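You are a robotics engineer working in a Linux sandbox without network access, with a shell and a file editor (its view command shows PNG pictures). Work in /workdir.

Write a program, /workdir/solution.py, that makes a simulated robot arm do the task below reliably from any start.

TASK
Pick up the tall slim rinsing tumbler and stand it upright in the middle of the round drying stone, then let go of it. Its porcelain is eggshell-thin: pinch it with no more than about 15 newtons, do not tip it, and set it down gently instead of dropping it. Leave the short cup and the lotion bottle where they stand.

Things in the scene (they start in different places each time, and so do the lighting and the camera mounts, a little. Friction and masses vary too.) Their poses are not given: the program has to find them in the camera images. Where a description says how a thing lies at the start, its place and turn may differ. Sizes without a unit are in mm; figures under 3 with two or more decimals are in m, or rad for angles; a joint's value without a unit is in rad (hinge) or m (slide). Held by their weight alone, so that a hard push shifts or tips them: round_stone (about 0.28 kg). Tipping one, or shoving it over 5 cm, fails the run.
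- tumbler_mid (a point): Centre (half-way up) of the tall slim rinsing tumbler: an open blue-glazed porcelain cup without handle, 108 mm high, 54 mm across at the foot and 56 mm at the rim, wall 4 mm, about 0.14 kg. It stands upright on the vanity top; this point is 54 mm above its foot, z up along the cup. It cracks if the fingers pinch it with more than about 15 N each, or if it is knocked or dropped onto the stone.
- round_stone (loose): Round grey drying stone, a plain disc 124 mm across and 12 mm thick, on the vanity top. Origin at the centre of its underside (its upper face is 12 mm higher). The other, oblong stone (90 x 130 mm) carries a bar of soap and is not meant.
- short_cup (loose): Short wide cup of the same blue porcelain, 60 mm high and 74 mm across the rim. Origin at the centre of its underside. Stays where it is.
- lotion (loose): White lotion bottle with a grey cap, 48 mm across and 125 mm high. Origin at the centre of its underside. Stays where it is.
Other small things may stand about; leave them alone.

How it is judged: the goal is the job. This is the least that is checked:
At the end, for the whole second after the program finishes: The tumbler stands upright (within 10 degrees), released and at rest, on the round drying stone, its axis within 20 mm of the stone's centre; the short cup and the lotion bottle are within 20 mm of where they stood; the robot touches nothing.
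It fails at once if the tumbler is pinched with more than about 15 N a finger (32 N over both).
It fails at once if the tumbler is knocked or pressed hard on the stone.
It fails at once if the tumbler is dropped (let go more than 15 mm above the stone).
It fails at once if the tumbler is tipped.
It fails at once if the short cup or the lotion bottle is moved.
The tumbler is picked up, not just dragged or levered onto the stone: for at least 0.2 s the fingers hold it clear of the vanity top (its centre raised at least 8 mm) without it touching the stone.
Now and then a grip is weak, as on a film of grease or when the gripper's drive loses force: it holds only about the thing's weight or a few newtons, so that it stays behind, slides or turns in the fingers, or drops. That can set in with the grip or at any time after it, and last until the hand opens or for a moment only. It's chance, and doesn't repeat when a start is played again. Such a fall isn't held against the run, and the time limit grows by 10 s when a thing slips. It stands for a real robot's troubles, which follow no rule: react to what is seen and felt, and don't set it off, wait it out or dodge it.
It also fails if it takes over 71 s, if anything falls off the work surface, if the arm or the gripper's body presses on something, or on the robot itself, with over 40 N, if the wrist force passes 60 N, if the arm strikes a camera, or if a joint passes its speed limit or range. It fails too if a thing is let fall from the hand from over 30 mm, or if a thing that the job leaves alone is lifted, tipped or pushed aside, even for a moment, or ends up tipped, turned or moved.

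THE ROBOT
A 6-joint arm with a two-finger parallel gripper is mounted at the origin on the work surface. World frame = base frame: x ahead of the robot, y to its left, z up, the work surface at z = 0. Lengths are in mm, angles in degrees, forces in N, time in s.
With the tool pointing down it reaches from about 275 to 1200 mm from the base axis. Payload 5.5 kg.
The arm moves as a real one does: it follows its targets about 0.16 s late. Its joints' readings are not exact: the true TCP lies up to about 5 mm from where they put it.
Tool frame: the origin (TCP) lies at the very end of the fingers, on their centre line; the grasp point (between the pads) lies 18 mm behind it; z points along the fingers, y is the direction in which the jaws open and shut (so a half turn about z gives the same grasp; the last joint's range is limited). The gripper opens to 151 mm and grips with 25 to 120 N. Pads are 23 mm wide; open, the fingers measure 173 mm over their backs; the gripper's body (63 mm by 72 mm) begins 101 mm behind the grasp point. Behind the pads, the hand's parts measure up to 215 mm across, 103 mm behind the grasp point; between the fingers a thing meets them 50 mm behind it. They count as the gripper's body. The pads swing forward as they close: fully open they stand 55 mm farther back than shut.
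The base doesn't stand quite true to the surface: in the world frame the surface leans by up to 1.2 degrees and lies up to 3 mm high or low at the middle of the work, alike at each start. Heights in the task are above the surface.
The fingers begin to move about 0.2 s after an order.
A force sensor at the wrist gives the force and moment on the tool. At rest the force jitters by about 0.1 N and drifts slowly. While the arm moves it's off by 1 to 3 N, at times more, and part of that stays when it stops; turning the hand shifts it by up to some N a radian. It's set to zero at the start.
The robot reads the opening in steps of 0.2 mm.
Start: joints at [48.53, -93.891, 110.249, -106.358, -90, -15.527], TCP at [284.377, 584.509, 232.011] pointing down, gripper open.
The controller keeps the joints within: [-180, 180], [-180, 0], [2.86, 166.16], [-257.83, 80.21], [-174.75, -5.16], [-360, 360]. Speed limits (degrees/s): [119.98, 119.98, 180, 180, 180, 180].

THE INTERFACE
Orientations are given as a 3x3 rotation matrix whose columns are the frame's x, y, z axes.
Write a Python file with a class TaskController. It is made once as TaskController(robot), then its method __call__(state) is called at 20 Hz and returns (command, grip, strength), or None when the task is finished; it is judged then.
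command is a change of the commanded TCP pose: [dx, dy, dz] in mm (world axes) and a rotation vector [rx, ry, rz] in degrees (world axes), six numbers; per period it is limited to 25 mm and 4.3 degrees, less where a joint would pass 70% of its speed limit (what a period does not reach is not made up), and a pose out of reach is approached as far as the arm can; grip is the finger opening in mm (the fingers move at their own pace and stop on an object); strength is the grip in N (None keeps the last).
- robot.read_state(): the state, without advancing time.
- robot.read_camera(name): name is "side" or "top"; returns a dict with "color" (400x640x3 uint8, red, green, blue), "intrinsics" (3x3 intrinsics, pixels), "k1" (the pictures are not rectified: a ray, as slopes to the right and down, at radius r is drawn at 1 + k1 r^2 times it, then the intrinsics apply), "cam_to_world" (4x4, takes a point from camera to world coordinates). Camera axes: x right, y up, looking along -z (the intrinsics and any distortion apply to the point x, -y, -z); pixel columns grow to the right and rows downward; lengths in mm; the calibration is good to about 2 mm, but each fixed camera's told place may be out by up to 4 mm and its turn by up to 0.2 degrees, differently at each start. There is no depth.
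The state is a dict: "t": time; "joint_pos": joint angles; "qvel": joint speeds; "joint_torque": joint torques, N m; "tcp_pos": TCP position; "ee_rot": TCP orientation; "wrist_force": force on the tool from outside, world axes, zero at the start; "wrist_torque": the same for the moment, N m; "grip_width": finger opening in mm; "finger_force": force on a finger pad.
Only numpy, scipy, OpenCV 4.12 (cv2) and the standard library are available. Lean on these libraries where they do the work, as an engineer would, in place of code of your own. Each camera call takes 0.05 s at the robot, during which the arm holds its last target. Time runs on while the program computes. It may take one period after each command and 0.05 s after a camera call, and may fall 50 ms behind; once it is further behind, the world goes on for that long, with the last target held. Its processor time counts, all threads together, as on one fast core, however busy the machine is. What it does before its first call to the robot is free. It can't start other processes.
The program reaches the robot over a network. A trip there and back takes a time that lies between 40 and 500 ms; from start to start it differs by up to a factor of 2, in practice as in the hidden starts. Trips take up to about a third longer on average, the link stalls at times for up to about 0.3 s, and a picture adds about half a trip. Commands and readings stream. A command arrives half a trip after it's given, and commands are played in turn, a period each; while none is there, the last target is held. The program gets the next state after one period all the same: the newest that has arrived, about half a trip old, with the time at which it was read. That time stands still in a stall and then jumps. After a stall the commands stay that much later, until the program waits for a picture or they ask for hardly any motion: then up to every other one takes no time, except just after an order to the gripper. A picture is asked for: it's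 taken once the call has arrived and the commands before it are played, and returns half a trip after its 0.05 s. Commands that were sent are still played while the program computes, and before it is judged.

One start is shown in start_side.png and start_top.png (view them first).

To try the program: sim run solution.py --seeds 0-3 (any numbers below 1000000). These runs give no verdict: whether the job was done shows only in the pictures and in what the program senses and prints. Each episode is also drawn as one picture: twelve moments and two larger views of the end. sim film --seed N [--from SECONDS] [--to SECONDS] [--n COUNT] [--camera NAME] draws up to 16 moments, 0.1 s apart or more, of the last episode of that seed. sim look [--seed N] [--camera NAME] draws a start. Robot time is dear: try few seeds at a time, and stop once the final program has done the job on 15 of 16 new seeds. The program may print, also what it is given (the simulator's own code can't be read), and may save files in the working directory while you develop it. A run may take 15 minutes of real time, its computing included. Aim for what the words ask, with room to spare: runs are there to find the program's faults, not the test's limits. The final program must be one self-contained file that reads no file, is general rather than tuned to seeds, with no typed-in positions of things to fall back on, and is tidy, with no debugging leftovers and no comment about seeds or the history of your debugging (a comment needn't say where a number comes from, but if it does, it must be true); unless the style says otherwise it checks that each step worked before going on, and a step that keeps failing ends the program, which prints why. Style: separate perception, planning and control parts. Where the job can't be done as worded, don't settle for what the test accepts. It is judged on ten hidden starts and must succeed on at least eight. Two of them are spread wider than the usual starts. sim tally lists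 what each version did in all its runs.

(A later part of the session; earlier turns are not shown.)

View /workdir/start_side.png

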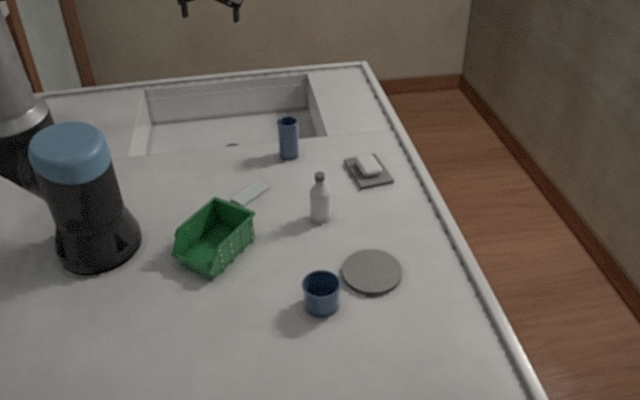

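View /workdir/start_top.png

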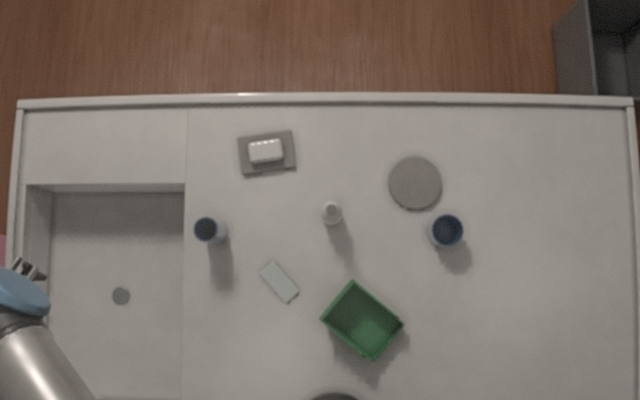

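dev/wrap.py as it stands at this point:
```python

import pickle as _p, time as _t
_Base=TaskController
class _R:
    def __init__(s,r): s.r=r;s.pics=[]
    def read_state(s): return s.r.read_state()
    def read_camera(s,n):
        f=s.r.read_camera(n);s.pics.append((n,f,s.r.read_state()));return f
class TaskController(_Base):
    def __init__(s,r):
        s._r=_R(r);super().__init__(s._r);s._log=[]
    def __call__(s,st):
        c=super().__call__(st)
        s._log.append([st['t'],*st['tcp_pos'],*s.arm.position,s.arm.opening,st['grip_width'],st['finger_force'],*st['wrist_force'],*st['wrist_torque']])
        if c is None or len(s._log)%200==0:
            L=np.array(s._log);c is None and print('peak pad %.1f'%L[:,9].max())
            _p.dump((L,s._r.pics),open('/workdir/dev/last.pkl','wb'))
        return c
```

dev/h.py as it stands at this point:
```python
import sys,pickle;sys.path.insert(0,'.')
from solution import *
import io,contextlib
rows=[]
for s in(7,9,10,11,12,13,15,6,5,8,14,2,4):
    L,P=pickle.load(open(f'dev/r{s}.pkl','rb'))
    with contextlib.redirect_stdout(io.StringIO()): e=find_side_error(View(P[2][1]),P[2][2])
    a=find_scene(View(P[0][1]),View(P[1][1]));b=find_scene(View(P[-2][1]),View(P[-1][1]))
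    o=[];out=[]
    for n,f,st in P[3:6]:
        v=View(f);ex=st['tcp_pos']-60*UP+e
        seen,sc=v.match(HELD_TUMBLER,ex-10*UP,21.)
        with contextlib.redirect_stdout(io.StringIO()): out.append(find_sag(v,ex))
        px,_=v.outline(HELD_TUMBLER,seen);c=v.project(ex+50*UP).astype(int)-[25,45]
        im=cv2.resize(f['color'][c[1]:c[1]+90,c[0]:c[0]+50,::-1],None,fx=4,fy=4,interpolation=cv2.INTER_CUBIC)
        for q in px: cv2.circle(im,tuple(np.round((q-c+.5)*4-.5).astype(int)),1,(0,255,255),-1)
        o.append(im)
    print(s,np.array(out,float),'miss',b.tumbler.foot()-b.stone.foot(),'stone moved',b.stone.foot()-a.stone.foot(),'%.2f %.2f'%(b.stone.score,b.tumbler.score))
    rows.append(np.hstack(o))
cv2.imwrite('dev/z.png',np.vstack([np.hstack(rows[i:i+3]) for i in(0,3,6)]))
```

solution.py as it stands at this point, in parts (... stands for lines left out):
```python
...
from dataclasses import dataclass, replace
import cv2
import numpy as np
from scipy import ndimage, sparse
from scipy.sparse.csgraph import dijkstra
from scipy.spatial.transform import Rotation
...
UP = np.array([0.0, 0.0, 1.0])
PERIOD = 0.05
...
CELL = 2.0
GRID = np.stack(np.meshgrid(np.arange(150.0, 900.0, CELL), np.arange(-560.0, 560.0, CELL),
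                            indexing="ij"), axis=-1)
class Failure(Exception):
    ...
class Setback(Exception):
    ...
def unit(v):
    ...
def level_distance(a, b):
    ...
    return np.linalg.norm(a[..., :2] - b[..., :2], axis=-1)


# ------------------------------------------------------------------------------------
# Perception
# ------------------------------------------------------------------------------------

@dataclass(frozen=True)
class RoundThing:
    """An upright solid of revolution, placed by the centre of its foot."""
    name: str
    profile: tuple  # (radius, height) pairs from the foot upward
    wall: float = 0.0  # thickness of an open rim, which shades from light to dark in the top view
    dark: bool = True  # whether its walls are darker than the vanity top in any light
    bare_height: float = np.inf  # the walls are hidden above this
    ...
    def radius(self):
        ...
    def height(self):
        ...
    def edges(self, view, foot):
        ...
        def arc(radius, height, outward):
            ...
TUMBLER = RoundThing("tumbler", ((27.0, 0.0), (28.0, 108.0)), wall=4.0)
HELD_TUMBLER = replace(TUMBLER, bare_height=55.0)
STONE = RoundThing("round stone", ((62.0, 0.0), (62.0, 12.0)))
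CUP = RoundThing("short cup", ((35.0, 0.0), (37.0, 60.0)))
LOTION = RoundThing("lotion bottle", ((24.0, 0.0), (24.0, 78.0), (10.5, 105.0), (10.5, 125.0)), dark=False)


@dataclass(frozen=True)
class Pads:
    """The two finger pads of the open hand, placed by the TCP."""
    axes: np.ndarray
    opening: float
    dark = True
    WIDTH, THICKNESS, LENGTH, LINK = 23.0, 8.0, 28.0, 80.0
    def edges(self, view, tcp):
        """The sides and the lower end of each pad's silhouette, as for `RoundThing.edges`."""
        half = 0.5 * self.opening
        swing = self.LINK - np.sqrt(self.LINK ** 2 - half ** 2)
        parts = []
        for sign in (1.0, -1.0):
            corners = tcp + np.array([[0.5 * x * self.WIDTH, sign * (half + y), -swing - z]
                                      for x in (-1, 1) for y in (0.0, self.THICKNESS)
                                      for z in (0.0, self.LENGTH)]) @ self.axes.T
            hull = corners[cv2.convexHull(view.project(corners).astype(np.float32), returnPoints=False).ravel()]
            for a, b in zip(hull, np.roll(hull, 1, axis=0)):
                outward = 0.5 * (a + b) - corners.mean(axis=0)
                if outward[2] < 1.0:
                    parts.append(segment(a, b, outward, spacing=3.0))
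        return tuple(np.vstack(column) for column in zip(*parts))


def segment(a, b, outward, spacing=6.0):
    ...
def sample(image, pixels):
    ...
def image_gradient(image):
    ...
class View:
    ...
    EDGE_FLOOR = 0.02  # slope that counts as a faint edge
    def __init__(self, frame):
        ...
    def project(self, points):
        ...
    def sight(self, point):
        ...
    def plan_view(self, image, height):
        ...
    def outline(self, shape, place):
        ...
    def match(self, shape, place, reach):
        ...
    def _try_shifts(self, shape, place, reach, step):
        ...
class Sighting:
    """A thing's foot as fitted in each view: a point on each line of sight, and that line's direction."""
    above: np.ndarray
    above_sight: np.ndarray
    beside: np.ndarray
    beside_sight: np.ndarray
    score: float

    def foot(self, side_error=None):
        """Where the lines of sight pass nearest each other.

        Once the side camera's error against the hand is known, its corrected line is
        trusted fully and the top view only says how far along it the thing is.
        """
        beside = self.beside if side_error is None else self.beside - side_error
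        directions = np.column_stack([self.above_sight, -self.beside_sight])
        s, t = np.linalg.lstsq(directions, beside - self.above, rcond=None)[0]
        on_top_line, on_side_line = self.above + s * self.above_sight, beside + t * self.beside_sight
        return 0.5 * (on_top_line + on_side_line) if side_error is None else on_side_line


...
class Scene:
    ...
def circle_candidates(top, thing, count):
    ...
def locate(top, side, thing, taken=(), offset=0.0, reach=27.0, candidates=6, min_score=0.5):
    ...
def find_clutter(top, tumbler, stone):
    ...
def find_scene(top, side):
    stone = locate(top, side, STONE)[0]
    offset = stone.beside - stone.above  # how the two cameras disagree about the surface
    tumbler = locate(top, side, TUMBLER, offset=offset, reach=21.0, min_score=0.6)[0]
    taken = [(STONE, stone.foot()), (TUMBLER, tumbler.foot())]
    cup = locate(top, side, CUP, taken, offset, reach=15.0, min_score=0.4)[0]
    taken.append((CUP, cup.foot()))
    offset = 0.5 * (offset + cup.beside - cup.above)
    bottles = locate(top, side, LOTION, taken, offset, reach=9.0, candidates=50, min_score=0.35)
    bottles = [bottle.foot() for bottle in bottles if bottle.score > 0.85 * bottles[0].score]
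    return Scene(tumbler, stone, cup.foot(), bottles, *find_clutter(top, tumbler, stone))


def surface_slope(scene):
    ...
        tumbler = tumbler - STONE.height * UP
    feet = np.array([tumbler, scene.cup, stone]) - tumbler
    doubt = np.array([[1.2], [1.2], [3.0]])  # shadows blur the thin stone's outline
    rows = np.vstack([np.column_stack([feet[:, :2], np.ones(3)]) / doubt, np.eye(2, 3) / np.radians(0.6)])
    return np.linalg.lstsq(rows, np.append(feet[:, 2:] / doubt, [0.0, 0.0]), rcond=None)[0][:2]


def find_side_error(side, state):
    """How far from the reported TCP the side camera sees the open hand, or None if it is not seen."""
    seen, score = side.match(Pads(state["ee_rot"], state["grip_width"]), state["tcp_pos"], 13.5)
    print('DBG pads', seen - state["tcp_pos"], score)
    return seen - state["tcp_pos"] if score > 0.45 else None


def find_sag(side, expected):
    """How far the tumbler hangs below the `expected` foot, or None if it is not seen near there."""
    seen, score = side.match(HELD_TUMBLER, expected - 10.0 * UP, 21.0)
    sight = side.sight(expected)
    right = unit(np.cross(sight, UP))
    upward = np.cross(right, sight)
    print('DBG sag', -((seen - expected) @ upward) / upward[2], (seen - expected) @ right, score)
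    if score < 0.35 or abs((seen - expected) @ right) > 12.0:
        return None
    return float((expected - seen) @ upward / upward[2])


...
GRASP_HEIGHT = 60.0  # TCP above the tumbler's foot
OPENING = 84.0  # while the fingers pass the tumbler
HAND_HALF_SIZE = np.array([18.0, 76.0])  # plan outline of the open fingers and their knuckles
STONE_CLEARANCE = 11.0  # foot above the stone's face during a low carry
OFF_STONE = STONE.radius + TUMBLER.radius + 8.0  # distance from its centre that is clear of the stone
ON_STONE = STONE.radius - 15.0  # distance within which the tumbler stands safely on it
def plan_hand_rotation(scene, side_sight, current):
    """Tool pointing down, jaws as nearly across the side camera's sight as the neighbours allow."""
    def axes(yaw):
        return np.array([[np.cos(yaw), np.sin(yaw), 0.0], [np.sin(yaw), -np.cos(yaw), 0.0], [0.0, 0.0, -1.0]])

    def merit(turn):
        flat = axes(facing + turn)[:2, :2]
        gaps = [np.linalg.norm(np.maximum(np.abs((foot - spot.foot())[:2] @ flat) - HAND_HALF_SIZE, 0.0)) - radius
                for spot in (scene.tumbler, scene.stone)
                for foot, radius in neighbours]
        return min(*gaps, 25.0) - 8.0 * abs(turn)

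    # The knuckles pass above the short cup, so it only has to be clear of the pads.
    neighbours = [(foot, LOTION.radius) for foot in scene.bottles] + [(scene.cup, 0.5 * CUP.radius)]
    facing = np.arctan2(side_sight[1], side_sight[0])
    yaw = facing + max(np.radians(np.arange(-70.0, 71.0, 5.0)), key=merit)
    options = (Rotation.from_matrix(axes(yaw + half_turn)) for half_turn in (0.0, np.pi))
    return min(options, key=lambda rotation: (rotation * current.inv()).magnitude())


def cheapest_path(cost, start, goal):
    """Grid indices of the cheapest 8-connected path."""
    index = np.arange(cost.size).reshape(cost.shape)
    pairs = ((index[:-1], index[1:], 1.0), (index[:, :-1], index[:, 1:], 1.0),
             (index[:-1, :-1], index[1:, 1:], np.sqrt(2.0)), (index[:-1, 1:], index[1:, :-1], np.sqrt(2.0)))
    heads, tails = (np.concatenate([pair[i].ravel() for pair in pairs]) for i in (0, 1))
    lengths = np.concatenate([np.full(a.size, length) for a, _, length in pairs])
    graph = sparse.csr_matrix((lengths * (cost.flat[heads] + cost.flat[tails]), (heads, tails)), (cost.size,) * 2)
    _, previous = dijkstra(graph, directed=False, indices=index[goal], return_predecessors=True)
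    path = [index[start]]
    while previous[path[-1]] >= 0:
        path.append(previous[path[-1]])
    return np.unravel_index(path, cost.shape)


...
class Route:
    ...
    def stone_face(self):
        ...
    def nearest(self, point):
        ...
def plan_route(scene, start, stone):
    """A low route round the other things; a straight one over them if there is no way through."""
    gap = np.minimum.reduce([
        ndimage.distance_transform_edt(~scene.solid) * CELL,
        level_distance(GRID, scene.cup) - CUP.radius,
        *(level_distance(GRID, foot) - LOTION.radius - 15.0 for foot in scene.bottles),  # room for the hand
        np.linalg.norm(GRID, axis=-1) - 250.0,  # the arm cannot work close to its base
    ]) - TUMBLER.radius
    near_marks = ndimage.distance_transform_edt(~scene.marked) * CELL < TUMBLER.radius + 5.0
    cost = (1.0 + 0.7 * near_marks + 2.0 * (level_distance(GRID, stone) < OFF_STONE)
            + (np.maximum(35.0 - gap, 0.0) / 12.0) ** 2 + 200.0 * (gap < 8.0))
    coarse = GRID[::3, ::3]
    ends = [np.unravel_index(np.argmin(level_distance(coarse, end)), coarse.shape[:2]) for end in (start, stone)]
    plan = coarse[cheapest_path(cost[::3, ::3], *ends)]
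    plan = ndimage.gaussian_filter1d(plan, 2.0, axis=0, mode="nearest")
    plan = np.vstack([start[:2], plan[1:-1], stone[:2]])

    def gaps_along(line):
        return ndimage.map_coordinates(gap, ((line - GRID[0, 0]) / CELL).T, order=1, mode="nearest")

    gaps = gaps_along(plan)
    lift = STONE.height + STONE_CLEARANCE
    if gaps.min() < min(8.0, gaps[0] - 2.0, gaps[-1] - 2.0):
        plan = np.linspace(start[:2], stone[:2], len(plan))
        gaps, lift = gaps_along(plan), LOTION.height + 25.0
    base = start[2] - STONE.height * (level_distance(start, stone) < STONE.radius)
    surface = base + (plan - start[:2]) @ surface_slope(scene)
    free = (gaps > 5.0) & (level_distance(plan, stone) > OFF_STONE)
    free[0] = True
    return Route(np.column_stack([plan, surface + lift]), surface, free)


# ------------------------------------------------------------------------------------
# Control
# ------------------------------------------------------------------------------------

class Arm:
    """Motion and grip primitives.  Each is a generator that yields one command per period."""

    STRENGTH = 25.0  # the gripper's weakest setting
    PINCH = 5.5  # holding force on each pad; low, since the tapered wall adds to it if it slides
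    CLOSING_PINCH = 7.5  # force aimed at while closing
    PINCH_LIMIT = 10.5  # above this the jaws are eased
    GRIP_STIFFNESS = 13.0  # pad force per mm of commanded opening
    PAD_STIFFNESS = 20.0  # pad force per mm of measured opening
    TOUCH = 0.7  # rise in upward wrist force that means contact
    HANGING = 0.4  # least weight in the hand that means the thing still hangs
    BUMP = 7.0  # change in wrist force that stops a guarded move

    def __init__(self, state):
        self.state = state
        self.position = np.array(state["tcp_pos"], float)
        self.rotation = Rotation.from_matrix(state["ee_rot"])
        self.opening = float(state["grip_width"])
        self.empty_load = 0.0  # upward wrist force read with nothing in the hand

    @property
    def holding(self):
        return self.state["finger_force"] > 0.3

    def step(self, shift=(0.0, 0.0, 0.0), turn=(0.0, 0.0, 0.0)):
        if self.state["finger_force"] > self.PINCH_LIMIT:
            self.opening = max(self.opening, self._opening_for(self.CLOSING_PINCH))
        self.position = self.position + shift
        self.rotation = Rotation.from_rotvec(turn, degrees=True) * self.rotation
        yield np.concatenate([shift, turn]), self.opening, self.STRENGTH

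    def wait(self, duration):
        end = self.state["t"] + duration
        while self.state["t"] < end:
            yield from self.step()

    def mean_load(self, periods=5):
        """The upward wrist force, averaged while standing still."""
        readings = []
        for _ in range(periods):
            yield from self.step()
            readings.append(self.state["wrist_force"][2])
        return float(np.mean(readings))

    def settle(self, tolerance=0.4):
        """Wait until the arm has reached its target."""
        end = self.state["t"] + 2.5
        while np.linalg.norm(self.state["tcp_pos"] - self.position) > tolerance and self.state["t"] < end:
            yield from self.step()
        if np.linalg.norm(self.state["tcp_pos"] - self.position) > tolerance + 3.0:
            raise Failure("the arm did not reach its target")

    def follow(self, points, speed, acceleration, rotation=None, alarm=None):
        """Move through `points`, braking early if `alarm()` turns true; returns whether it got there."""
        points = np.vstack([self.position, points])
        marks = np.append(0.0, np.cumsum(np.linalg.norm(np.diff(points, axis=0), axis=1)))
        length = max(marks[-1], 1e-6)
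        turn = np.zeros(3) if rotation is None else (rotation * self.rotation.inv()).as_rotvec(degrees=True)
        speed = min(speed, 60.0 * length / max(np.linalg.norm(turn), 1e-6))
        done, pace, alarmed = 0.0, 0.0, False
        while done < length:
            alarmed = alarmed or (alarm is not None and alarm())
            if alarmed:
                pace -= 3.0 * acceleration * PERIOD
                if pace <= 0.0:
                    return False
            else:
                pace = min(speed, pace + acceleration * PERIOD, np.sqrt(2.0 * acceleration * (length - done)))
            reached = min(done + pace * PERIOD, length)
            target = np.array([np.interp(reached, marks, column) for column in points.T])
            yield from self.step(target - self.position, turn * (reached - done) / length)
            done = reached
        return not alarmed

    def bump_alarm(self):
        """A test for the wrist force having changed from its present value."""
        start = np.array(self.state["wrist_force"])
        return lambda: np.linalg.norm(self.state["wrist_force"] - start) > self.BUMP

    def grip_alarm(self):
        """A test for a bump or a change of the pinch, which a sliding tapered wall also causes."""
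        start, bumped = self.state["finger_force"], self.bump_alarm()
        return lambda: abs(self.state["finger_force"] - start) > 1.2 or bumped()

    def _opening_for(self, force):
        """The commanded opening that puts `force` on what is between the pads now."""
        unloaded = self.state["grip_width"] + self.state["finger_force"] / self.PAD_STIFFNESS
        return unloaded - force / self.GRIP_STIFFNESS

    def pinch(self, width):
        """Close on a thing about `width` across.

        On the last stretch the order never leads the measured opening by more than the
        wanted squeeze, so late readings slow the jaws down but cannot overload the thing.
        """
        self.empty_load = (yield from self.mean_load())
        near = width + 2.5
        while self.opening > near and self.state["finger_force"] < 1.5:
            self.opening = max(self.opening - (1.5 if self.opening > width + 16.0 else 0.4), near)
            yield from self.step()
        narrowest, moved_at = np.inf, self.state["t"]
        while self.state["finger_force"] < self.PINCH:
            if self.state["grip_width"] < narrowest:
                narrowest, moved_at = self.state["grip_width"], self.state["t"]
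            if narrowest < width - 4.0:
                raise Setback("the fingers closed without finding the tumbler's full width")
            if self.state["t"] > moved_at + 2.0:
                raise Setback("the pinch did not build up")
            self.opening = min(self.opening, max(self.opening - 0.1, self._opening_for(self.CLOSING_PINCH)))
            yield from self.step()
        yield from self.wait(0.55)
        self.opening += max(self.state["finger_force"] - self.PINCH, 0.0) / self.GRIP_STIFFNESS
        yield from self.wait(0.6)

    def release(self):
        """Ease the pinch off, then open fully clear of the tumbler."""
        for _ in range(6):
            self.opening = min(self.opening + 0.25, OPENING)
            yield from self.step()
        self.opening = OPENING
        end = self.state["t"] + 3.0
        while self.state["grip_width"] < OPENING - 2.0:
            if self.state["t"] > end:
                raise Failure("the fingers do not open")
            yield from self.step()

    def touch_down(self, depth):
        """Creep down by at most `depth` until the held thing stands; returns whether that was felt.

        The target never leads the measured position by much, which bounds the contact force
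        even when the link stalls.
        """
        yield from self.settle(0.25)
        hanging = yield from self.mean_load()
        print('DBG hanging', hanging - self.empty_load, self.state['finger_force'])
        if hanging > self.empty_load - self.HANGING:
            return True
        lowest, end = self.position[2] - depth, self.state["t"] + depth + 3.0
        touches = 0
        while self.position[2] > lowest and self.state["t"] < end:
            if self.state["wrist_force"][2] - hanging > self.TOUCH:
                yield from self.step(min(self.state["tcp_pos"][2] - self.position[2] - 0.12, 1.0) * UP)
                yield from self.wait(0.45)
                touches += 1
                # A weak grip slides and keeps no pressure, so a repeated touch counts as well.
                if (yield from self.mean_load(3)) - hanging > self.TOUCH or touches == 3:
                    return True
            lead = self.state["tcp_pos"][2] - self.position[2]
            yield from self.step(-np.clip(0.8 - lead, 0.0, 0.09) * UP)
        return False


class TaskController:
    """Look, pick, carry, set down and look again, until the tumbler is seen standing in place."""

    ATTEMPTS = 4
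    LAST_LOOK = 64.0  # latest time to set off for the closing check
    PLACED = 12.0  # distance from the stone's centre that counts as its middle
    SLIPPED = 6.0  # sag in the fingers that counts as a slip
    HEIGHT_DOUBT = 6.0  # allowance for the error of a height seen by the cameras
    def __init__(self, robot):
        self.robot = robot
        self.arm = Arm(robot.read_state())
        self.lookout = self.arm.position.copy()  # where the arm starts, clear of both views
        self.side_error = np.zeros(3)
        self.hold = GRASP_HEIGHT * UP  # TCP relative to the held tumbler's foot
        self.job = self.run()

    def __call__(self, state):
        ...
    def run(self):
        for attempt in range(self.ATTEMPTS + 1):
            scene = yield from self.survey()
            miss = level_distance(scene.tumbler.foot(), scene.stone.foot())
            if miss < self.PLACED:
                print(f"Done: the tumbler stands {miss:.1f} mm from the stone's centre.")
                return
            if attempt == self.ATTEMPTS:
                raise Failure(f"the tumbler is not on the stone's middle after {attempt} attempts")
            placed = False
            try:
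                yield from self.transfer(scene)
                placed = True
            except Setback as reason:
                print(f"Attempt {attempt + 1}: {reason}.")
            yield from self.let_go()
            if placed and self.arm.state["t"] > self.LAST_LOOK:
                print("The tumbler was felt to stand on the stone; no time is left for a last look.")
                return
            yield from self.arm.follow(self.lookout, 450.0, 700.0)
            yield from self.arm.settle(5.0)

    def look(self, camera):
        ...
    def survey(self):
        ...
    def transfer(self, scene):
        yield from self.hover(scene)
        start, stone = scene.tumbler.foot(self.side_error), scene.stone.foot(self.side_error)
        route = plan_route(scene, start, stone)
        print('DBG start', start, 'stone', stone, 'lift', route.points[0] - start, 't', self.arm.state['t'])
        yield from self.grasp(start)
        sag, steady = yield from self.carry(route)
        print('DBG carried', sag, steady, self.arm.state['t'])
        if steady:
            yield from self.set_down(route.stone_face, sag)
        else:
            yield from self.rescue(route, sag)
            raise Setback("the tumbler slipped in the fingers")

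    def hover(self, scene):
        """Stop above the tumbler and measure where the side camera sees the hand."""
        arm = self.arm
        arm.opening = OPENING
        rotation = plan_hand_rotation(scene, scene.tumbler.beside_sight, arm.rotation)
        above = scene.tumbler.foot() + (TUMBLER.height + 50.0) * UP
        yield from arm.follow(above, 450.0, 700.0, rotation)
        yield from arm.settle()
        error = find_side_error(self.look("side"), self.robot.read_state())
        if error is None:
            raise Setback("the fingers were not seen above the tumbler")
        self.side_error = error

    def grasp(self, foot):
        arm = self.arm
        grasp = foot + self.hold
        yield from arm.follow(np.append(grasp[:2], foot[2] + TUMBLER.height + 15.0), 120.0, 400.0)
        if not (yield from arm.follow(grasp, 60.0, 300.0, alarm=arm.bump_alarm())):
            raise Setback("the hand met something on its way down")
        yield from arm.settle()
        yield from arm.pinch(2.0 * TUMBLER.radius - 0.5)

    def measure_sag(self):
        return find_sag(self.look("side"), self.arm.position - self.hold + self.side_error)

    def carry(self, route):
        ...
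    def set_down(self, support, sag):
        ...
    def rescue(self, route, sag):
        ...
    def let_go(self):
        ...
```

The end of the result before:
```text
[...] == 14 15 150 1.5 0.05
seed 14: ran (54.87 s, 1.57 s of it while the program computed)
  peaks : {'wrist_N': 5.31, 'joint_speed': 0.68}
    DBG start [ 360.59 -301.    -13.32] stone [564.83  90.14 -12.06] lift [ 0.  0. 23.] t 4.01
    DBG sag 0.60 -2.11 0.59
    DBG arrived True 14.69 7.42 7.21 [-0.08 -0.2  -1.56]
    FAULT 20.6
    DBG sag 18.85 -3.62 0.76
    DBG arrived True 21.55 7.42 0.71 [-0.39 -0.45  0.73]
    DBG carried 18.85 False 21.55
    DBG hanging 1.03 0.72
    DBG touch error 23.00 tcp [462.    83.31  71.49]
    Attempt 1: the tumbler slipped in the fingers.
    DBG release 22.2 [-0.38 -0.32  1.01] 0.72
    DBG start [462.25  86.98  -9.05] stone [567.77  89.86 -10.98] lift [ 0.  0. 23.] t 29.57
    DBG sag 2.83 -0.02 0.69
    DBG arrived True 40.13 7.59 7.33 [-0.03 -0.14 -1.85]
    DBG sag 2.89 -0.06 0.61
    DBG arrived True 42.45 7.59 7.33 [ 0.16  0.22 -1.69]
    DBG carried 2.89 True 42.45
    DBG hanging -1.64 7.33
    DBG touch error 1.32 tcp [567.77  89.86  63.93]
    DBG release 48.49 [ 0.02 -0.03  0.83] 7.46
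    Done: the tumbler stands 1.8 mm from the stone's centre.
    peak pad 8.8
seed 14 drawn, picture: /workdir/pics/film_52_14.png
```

```bash
cd /workdir; python3 - <<'E'
s=open('solution.py').read()
def rep(a,b):
    global s
    assert s.count(a)==1,a
    s=s.replace(a,b)
def between(a,b,new):
    global s
    i=s.index(a);j=s.index(b,i);s=s[:i]+new+s[j:]
between('''        self.opening += max(self.state["finger_force"]''','    def release(','''        for _ in range(3):  # ease back to the holding force, in steps because the drive has play
            excess = self.state["finger_force"] - self.PINCH
            if excess < 1.0:
                break
            self.opening += excess / self.GRIP_STIFFNESS
            yield from self.wait(0.6)

''')
rep("HANGING = 0.4","HANGING = 0.25")
between("    tumbler = locate(top","    bottles = locate(",'''    cup = locate(top, side, CUP, [(STONE, stone.foot())], offset, reach=15.0, min_score=0.4)[0]
    offset = 0.5 * (offset + cup.beside - cup.above)
    tumbler = locate(top, side, TUMBLER, [(CUP, cup.foot())], offset, reach=21.0, candidates=10, min_score=0.6)[0]
    taken = [(STONE, stone.foot()), (CUP, cup.foot()), (TUMBLER, tumbler.foot())]
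''')
rep('''            raise Setback("the fingers were not seen above the tumbler")
        self.side_error = error
''','''            print("The fingers were not seen; relying on the cameras' own calibration.")
        else:
            self.side_error = error
''')
open('solution.py','w').write(s)
E
python3 dev/t.py $(seq 0 15) | paste - - | cut -c1-70; python3 dev/h.py | cut -d']' -f2- | head -5
F='grep -v -e arrived -e printed -e ^1'
cat solution.py dev/wrap.py | sed 's/np.arange(-70.0, 71.0, 5.0)/[60.0]/' > dev/w.py; sim run dev/w.py --seeds 21 | $F; python3 -c "
import pickle,numpy as np
L,P=pickle.load(open('dev/last.pkl','rb'));i=np.argmax(L[:,9]>.05);j=np.argmax(L[:,9]>2);print(L[i,8],L[j,8])"
cat solution.py dev/wrap.py | sed 's/np.arange(-70.0, 71.0, 5.0)/[-65.0]/; s/if gaps.min() < min(8.0/if True or gaps.min() < min(8.0/' > dev/w.py; sim run dev/w.py --seeds 14 | $F;python3 -c "
import pickle,numpy as np
L,P=pickle.load(open('dev/last.pkl','rb'));i=np.argmax(L[:,9]>.05);j=np.argmax(L[:,9]>2);print(L[i,8],L[j,8])"
```

```text
0 lift 23 len 254 t 0.61	[463.7 -22.6  -7. ]
1 lift 23 len 180 t 0.52	[436.8  42.4 -12.8]
2 lift 23 len 272 t 0.53	[484.  254.7  -9.1]
3 lift 23 len 170 t 0.51	[455.3  -2.6  -7.9]
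4 lift 23 len 253 t 0.53	[521.5 218.2  -1.1]
5 lift 23 len 379 t 0.52	[ 418.4 -201.5   -8.2]
6 lift 23 len 277 t 0.52	[ 491.2 -271.3   -5.1]
7 lift 23 len 514 t 0.53	[495.5  -7.   -2.7]
8 lift 23 len 262 t 0.50	[ 443.  -232.3  -25.   258.3 -127.9   -3.1]
9 lift 23 len 152 t 0.50	[461.6 -34.3  -4.8]
10 lift 23 len 408 t 0.51	[477.1 -47.9   1.5]
11 lift 23 len 267 t 0.55	[ 432.8 -222.    -5.8]
12 lift 23 len 161 t 0.54	[430.4   2.4  -5.9]
13 lift 23 len 316 t 0.55	[430.2  11.4  -5.8]
14 lift 23 len 538 t 0.55	[519.8 -18.3 -10.4]
15 lift 23 len 129 t 0.57	[ 482.4 -273.4   -9.9]
 miss [ 3.92 -3.5  13.39] stone moved [ 0.84  1.21 -1.52] 0.78 0.90
 miss [2.41 0.27 8.07] stone moved [-0.45  0.6   0.06] 0.80 0.90
 miss [ 2.47 -0.5   8.75] stone moved [-0.31  0.25  0.11] 0.82 0.87
 miss [ 1.62 -1.73 13.47] stone moved [-0.31  0.02  0.17] 0.85 0.76
 miss [ 4.16  1.43 12.22] stone moved [-1.08 -2.69  2.07] 0.79 0.87
seed 21: ran (31.92 s, 1.0 s of it while the program computed)
  peaks (forces smoothed over 0.04 s; joint_speed as a share of its limit): {'wrist_N': 5.53, 'joint_speed': 0.48}
    DBG pads [-4.67 -0.3  -1.65] 0.9126540582607277
    DBG start [494.76 299.92  -8.32] stone [615.94  55.48  -7.75] lift [ 0.  0. 23.] t 3.15
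    DBG sag -9.987164262784349 -0.34638175962677625 0.5007677272174299
    DBG sag -5.909417887003691 2.9758692551439028 0.6608514697000559
    DBG sag -0.7544911982045858 2.373543544801093 0.6665756983941641
    DBG carried -0.7544911982045858 True 19.475
    DBG hanging -1.5826497927445315 4.733076664851978
    DBG touch error -0.5581452107782248 tcp [615.94  55.48  62.48]
    DBG release 25.275 [-0.86  0.4   1.31] 4.647990030935034
    Done: the tumbler stands 9.8 mm from the stone's centre.
    peak pad 7.9
seed 21 drawn, picture: /workdir/pics/film_53_21.png
73.70100000000001 56.08800000000001
seed 14: ran (39.1 s, 1.12 s of it while the program computed)
  peaks (forces smoothed over 0.04 s; joint_speed as a share of its limit): {'wrist_N': 7.43, 'joint_speed': 0.68}
    DBG pads [-0.49  0.7   0.67] 0.7888142505735671
    DBG start [ 360.93 -300.9   -12.84] stone [565.11  90.08 -11.68] lift [  0.   0. 150.] t 3.9917
    DBG sag -6.066019571240501 -0.40328375944918626 0.7622594192854555
    DBG sag -5.6819202859366555 -0.8322595975692499 0.6676337783350214
    DBG sag -4.115621246138182 -3.1403566794650555 0.6778324449956055
    DBG carried -4.115621246138182 True 25.3833
    DBG hanging -1.6439997566579585 4.425345696508884
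    DBG touch error 2.7345135331609445 tcp [565.11  90.08  63.62]
    DBG release 32.7583 [-1.24  0.02  2.98] 4.505287287756801
    Done: the tumbler stands 7.4 mm from the stone's centre.
    peak pad 7.8
seed 14 drawn, picture: /workdir/pics/film_54_14.png
61.389 56.08800000000001
```

```bash
cd /workdir; python3 - <<'E'
s=open('solution.py').read()
def rep(a,b):
    global s
    assert s.count(a)==1,a
    s=s.replace(a,b)
def between(a,b,new):
    global s
    i=s.index(a);j=s.index(b,i);s=s[:i]+new+s[j:]
rep("if outward[2] < 1.0:","if outward @ self.axes[:, 2] > -1.0:")
between("    def foot(self, side_error","@dataclass\nclass Scene",'''    def foot(self, top_error=0.0, side_error=0.0):
        """Where the lines of sight pass nearest each other, after taking out each camera's error."""
        above, beside = self.above - top_error, self.beside - side_error
        directions = np.column_stack([self.above_sight, -self.beside_sight])
        s, t = np.linalg.lstsq(directions, beside - above, rcond=None)[0]
        print('DBG gap', above + s * self.above_sight - beside - t * self.beside_sight) if np.any(top_error) else None
        return 0.5 * (above + s * self.above_sight + beside + t * self.beside_sight)


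''')
between("def find_side_error(","def find_sag(",'''def find_hand_error(view, state):
    """How far from the reported TCP a camera sees the open hand, or None if it is not seen."""
    seen, score = view.match(Pads(state["ee_rot"], state["grip_width"]), state["tcp_pos"], 13.5)
    print('DBG pads', seen - state["tcp_pos"], score)
    return seen - state["tcp_pos"] if score > 0.45 else None


''')
rep('''def cheapest_path(''','''def plan_showing_pose(tumbler):
    """A pose that shows the top camera both pads, one on each side of the tumbler's rim.

    The hand leans about its jaw axis, so that the wrist is out of the line of sight.
    """
    sight = tumbler.above_sight
    position = tumbler.foot() + TUMBLER.height * UP - 60.0 * sight
    jaws = np.array([1.0, 0.0, 0.0])
    fingers = Rotation.from_rotvec(35.0 * jaws, degrees=True).apply(unit(sight * [0.0, 1.0, 1.0]))
    return position, Rotation.from_matrix(np.column_stack([np.cross(jaws, fingers), jaws, fingers]))


def cheapest_path(''')
rep("        self.side_error = np.zeros(3)\n","        self.errors = {\"top\": np.zeros(3), \"side\": np.zeros(3)}  # of each camera against the hand\n")
rep("start, stone = scene.tumbler.foot(self.side_error), scene.stone.foot(self.side_error)","start, stone = (seen.foot(self.errors[\"top\"], self.errors[\"side\"]) for seen in (scene.tumbler, scene.stone))")
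rep("self.hold + self.side_error)","self.hold + self.errors[\"side\"])")
between("    def hover(","    def grasp(",'''    def hover(self, scene):
        """Stop above the tumbler and measure where each camera sees the hand."""
        arm = self.arm
        arm.opening = OPENING
        showing = plan_showing_pose(scene.tumbler)
        upright = (scene.tumbler.foot() + (TUMBLER.height + 50.0) * UP,
                   plan_hand_rotation(scene, scene.tumbler.beside_sight, showing[1]))
        for camera, (position, rotation) in (("top", showing), ("side", upright)):
            yield from arm.follow(position, 450.0, 700.0, rotation)
            yield from arm.settle()
            error = find_hand_error(self.look(camera), self.robot.read_state())
            if error is None:
                print(f"The {camera} camera did not show the fingers; relying on its own calibration.")
            else:
                self.errors[camera] = error

''')
between("    def settle(","    def follow(",'''    def settle(self, tolerance=0.4):
        """Wait until the arm is within `tolerance` of its target, in mm and in degrees."""
        def lag():
            turn = Rotation.from_matrix(self.state["ee_rot"]) * self.rotation.inv()
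            return max(np.linalg.norm(self.state["tcp_pos"] - self.position), np.degrees(turn.magnitude()))

        end = self.state["t"] + 2.5
        while lag() > tolerance and self.state["t"] < end:
            yield from self.step()
        if lag() > tolerance + 3.0:
            raise Failure("the arm did not reach its target")

''')
between("        speed = min(speed, 60.0","        done, pace",'''        per_degree = length / max(np.linalg.norm(turn), 1e-6)
        speed, acceleration = min(speed, 45.0 * per_degree), min(acceleration, 120.0 * per_degree)
''')
rep("yield from self.arm.follow(self.lookout, 450.0, 700.0)","yield from self.arm.follow(self.lookout, 450.0, 700.0)")
open('solution.py','w').write(s)
E
cat > dev/touch.py <<'E'

_B2=TaskController
class TaskController(_B2):
    def run(s):
        sc=yield from s.survey();yield from s.hover(sc);a=s.arm
        f=sc.tumbler.foot(s.errors['top'],s.errors['side']);print('t',a.state['t'],'foot',f,'side only',sc.tumbler.foot(0,s.errors['side']),'plane',f[2]-.007*f[0]-.008*f[1])
        a.opening=24;yield from a.wait(1.3);find_hand_error(s.look('side'),s.robot.read_state());a.opening=84
        yield from a.follow(f+150*UP,100,300,Rotation.from_matrix(np.diag([1,-1,-1.])));yield from a.follow(f+60*UP,80,300);yield from a.settle()
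        t0=a.state['wrist_torque'].copy()
        while a.state['finger_force']<.05 and a.opening>56.5:
            a.opening-=.4;yield from a.step()
        if a.state['finger_force']<.05: yield from a.wait(.6)
        print('first touch',a.state['grip_width'],a.state['finger_force'],a.state['wrist_torque']-t0)
E
cat solution.py dev/wrap.py dev/touch.py > dev/w.py; for s in 21 14 24 1; do sim run dev/w.py --seeds $s | grep -v -e printed -e '^1' -e drawn; mv dev/last.pkl dev/rt$s.pkl; done
cat > dev/p.py <<'E'
import sys,pickle;sys.path.insert(0,'.')
from solution import *
o=[];F=[]
for s in sys.argv[1:]:
    L,P=pickle.load(open(f'dev/r{s}.pkl','rb'));n,f,st=P[2];v=View(f);sh=Pads(st['ee_rot'],st['grip_width'])
    seen,_=v.match(sh,st['tcp_pos'],13.5);px,_=v.outline(sh,seen);c=px.mean(0).astype(int)-40
    im=cv2.resize(f['color'][c[1]:c[1]+80,c[0]:c[0]+80,::-1],None,fx=5,fy=5,interpolation=cv2.INTER_CUBIC)
    for q in px: cv2.circle(im,tuple(np.round((q-c+.5)*5-.5).astype(int)),1,(0,255,255),-1)
    o.append(im);F.append(cv2.resize(f['color'][...,::-1],(400,250)))
cv2.imwrite('dev/z.png',np.vstack([np.hstack(o),np.hstack(F)]))
E
python3 dev/p.py t21 t14 t24 t1
```

View /workdir/dev/z.png

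```text
seed 21: ran (15.02 s, 0.54 s of it while the program computed)
  peaks (forces smoothed over 0.04 s; joint_speed as a share of its limit): {'wrist_N': 2.34, 'joint_speed': 0.59}
    DBG pads [2.6  4.05 1.33] 0.8185313216285836
    DBG pads [-3.56  0.53  0.16] 0.9533134251711642
    DBG gap [-0.94  0.06 -0.08]
    t 5.1333 foot [492.71 295.38  -7.69] side only [494.57 300.59 -11.09] plane -13.503488330957707
    DBG pads [-3.92  0.3  -0.36] 0.9362980997929908
    first touch 65.664 0.17688663050648756 [-0.13  0.02 -0.01]
    peak pad 0.2
seed 14: ran (7.45 s, 0.56 s of it while the program computed)
  peaks (forces smoothed over 0.04 s; joint_speed as a share of its limit): {'wrist_N': 1.82, 'joint_speed': 0.7}
    Stopped: the arm did not reach its target.
    peak pad 0.0
seed 24: ran (6.81 s, 0.54 s of it while the program computed)
  peaks (forces smoothed over 0.04 s; joint_speed as a share of its limit): {'wrist_N': 2.06, 'joint_speed': 0.7}
    Stopped: the arm did not reach its target.
    peak pad 0.0
seed 1: ran (16.9 s, 0.55 s of it while the program computed)
  peaks (forces smoothed over 0.04 s; joint_speed as a share of its limit): {'wrist_N': 1.78, 'joint_speed': 0.68}
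    DBG pads [-1.44  6.53 -1.46] 0.8582100970990797
    DBG pads [1.26 0.12 0.44] 0.95147619243807
    DBG gap [-0.06  0.   -0.01]
    t 5.7583 foot [ 505.6  -216.85   -9.99] side only [ 505.84 -211.27  -16.41] plane -11.797371961058008
    DBG pads [0.97 0.19 0.44] 0.9573816206842708
    first touch 56.43 0.15764496376505122 [-0.12 -0.02  0.  ]
    peak pad 0.2
Traceback (most recent call last):
  File "/workdir/dev/p.py", line 5, in <module>
    L,P=pickle.load(open(f'dev/r{s}.pkl','rb'));n,f,st=P[2];v=View(f);sh=Pads(st['ee_rot'],st['grip_width'])
                                                       ~^^^
IndexError: list index out of range
```

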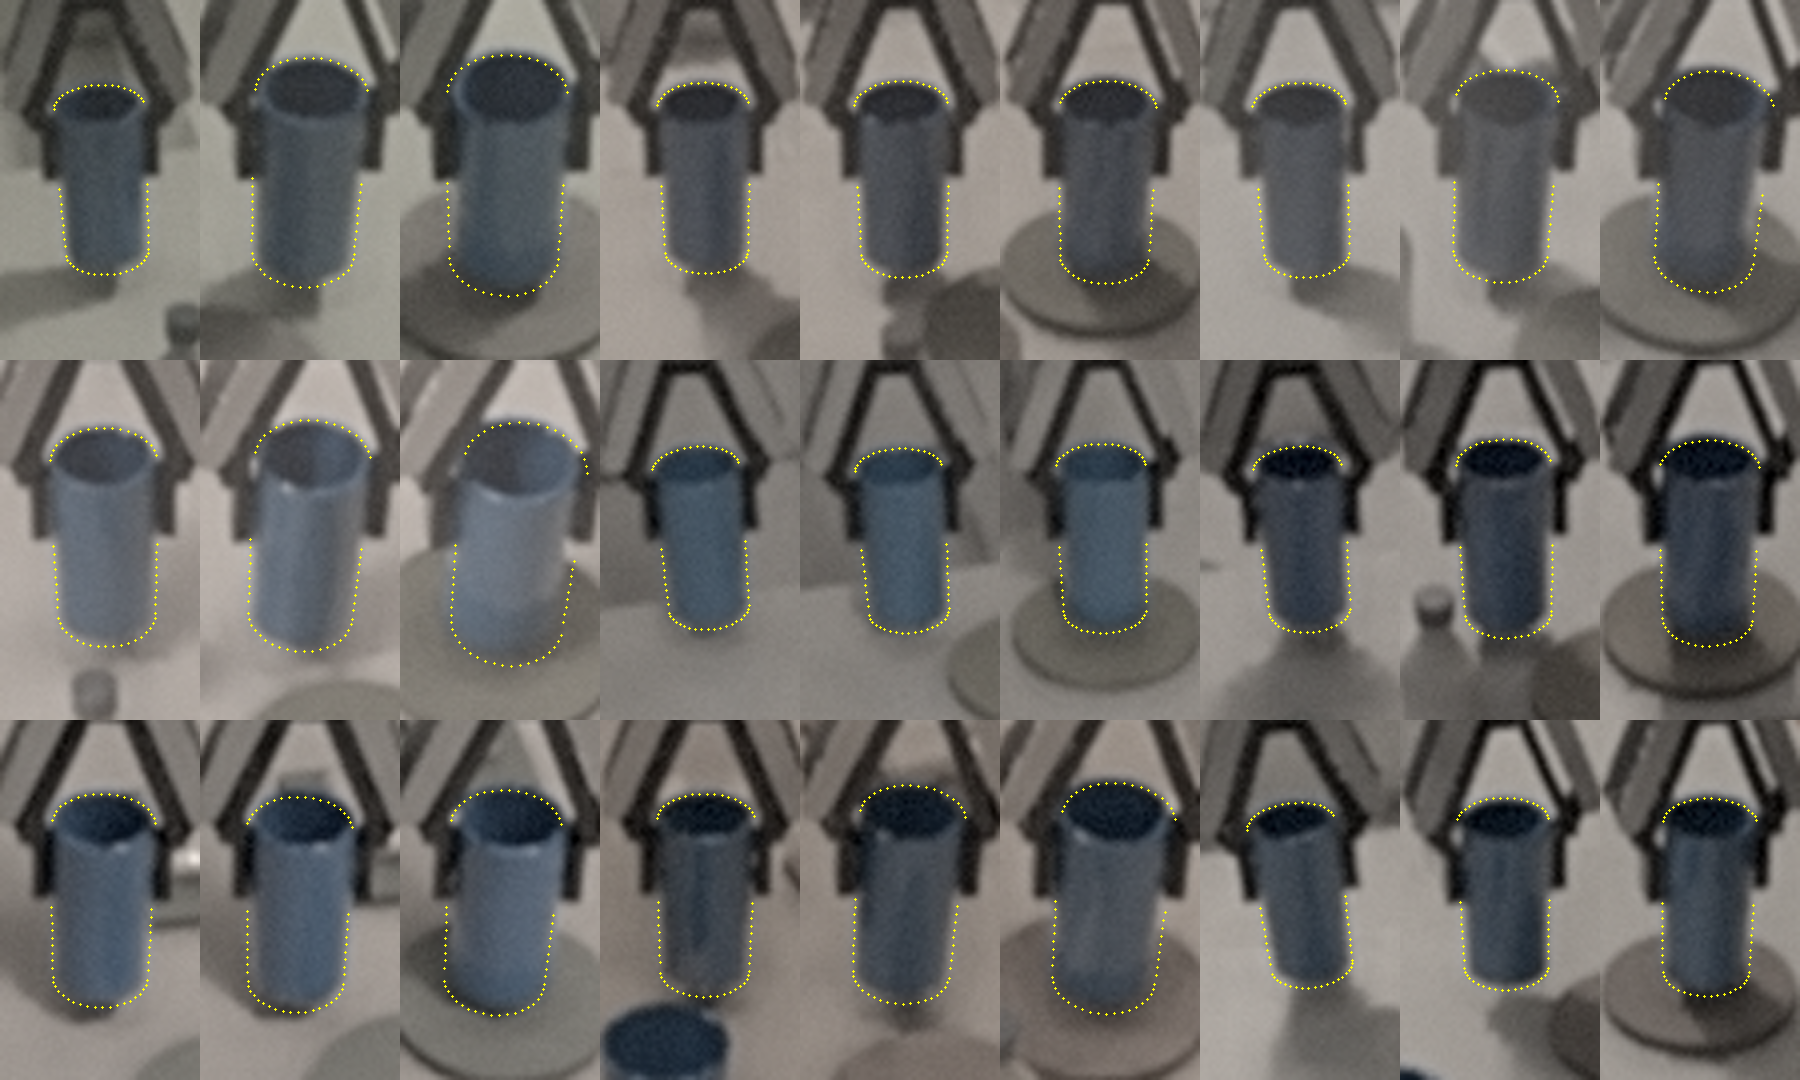

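```bash
cd /workdir; python3 - <<'E'
s=open('solution.py').read()
def rep(a,b):
    global s
    assert s.count(a)==1,a
    s=s.replace(a,b)
def between(a,b,new):
    global s
    i=s.index(a);j=s.index(b,i);s=s[:i]+new+s[j:]
between("    def settle(","    def follow(",'''    def lag(self):
        """How far the arm is from its target, in mm or degrees, whichever is more."""
        turn = Rotation.from_matrix(self.state["ee_rot"]) * self.rotation.inv()
        return max(np.linalg.norm(self.state["tcp_pos"] - self.position), np.degrees(turn.magnitude()))

    def _catch_up(self, tolerance):
        end = self.state["t"] + 2.0
        while self.lag() > tolerance and self.state["t"] < end:
            yield from self.step()

    def settle(self, tolerance=0.4):
        """Wait until the arm has reached its target."""
        yield from self._catch_up(tolerance)
        if self.lag() > 4.0:
            raise Failure("the arm did not reach its target")

    def travel(self, position, rotation):
        """Move freely above everything; what the joint speed limits cut off is made up afterwards."""
        for speed in (350.0, 150.0, 150.0):
            yield from self.follow(position, speed, 700.0, rotation)
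            yield from self._catch_up(0.4)
            if self.lag() <= 0.4:
                return
            self.position = np.array(self.state["tcp_pos"], float)
            self.rotation = Rotation.from_matrix(self.state["ee_rot"])
        raise Failure("the arm did not reach its target")

''')
rep('''            yield from arm.follow(position, 450.0, 700.0, rotation)
            yield from arm.settle()
''','''            yield from arm.travel(position, rotation)
''')
rep('''            yield from self.arm.follow(self.lookout, 450.0, 700.0)
            yield from self.arm.settle(5.0)
''','''            yield from self.arm.travel(self.lookout, self.arm.rotation)
''')
rep("LAST_LOOK = 64.0","LAST_LOOK = 62.0")
open('solution.py','w').write(s)
E
cat solution.py dev/wrap.py dev/touch.py > dev/w.py; for s in 14 24 5; do sim run dev/w.py --seeds $s | grep -v -e printed -e '^1' -e drawn; mv dev/last.pkl dev/rt$s.pkl; done; python3 dev/p.py t21 t14 t24 t5
```

View /workdir/dev/z.png

```text
seed 14: ran (16.95 s, 0.57 s of it while the program computed)
  peaks (forces smoothed over 0.04 s; joint_speed as a share of its limit): {'wrist_N': 1.81, 'joint_speed': 0.65}
    DBG pads [-0.88  2.04 -0.55] 0.9159586927744627
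    DBG pads [-0.11  1.09  1.07] 0.9585651601615135
    DBG gap [ 0.25 -0.01 -0.  ]
    t 5.825 foot [ 360.64 -302.69  -11.47] side only [ 360.22 -301.04  -13.53] plane -11.577124371979295
    DBG pads [-0.11  1.09  1.07] 0.9634238748821616
    first touch 56.43 1.892617359990254 [0.07 0.12 0.  ]
    peak pad 1.9
seed 24: ran (15.16 s, 0.56 s of it while the program computed)
  peaks (forces smoothed over 0.04 s; joint_speed as a share of its limit): {'wrist_N': 2.03, 'joint_speed': 0.58}
    DBG pads [-3.7   4.41 -0.34] 0.834814492299972
    DBG pads [-2.55 -0.59 -1.46] 0.9529339152502178
    DBG gap [-0.55  0.03 -0.06]
    t 5.3 foot [506.87  50.42 -12.37] side only [505.55  54.82 -16.13] plane -16.326327949384382
    DBG pads [-2.88 -0.71 -1.71] 0.9537696207387294
    first touch 63.612 0.06791697363951243 [-0.05  0.01 -0.  ]
    peak pad 0.1
seed 5: ran (17.06 s, 0.55 s of it while the program computed)
  peaks (forces smoothed over 0.04 s; joint_speed as a share of its limit): {'wrist_N': 3.66, 'joint_speed': 0.67}
    DBG pads [-0.29 -0.3  -0.07] 0.8921038422635993
    DBG pads [-3.54  2.2   4.23] 0.9525344224296334
    DBG gap [-1.97  0.01  0.06]
    t 7.45 foot [319.   304.08 -11.33] side only [318.86 303.7  -11.07] plane -15.993623743869044
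    DBG pads [-3.54  2.2   4.23] 0.94981630345083
    first touch 68.058 0.2452394443389494 [-0.21  0.03 -0.  ]
    peak pad 0.2
```

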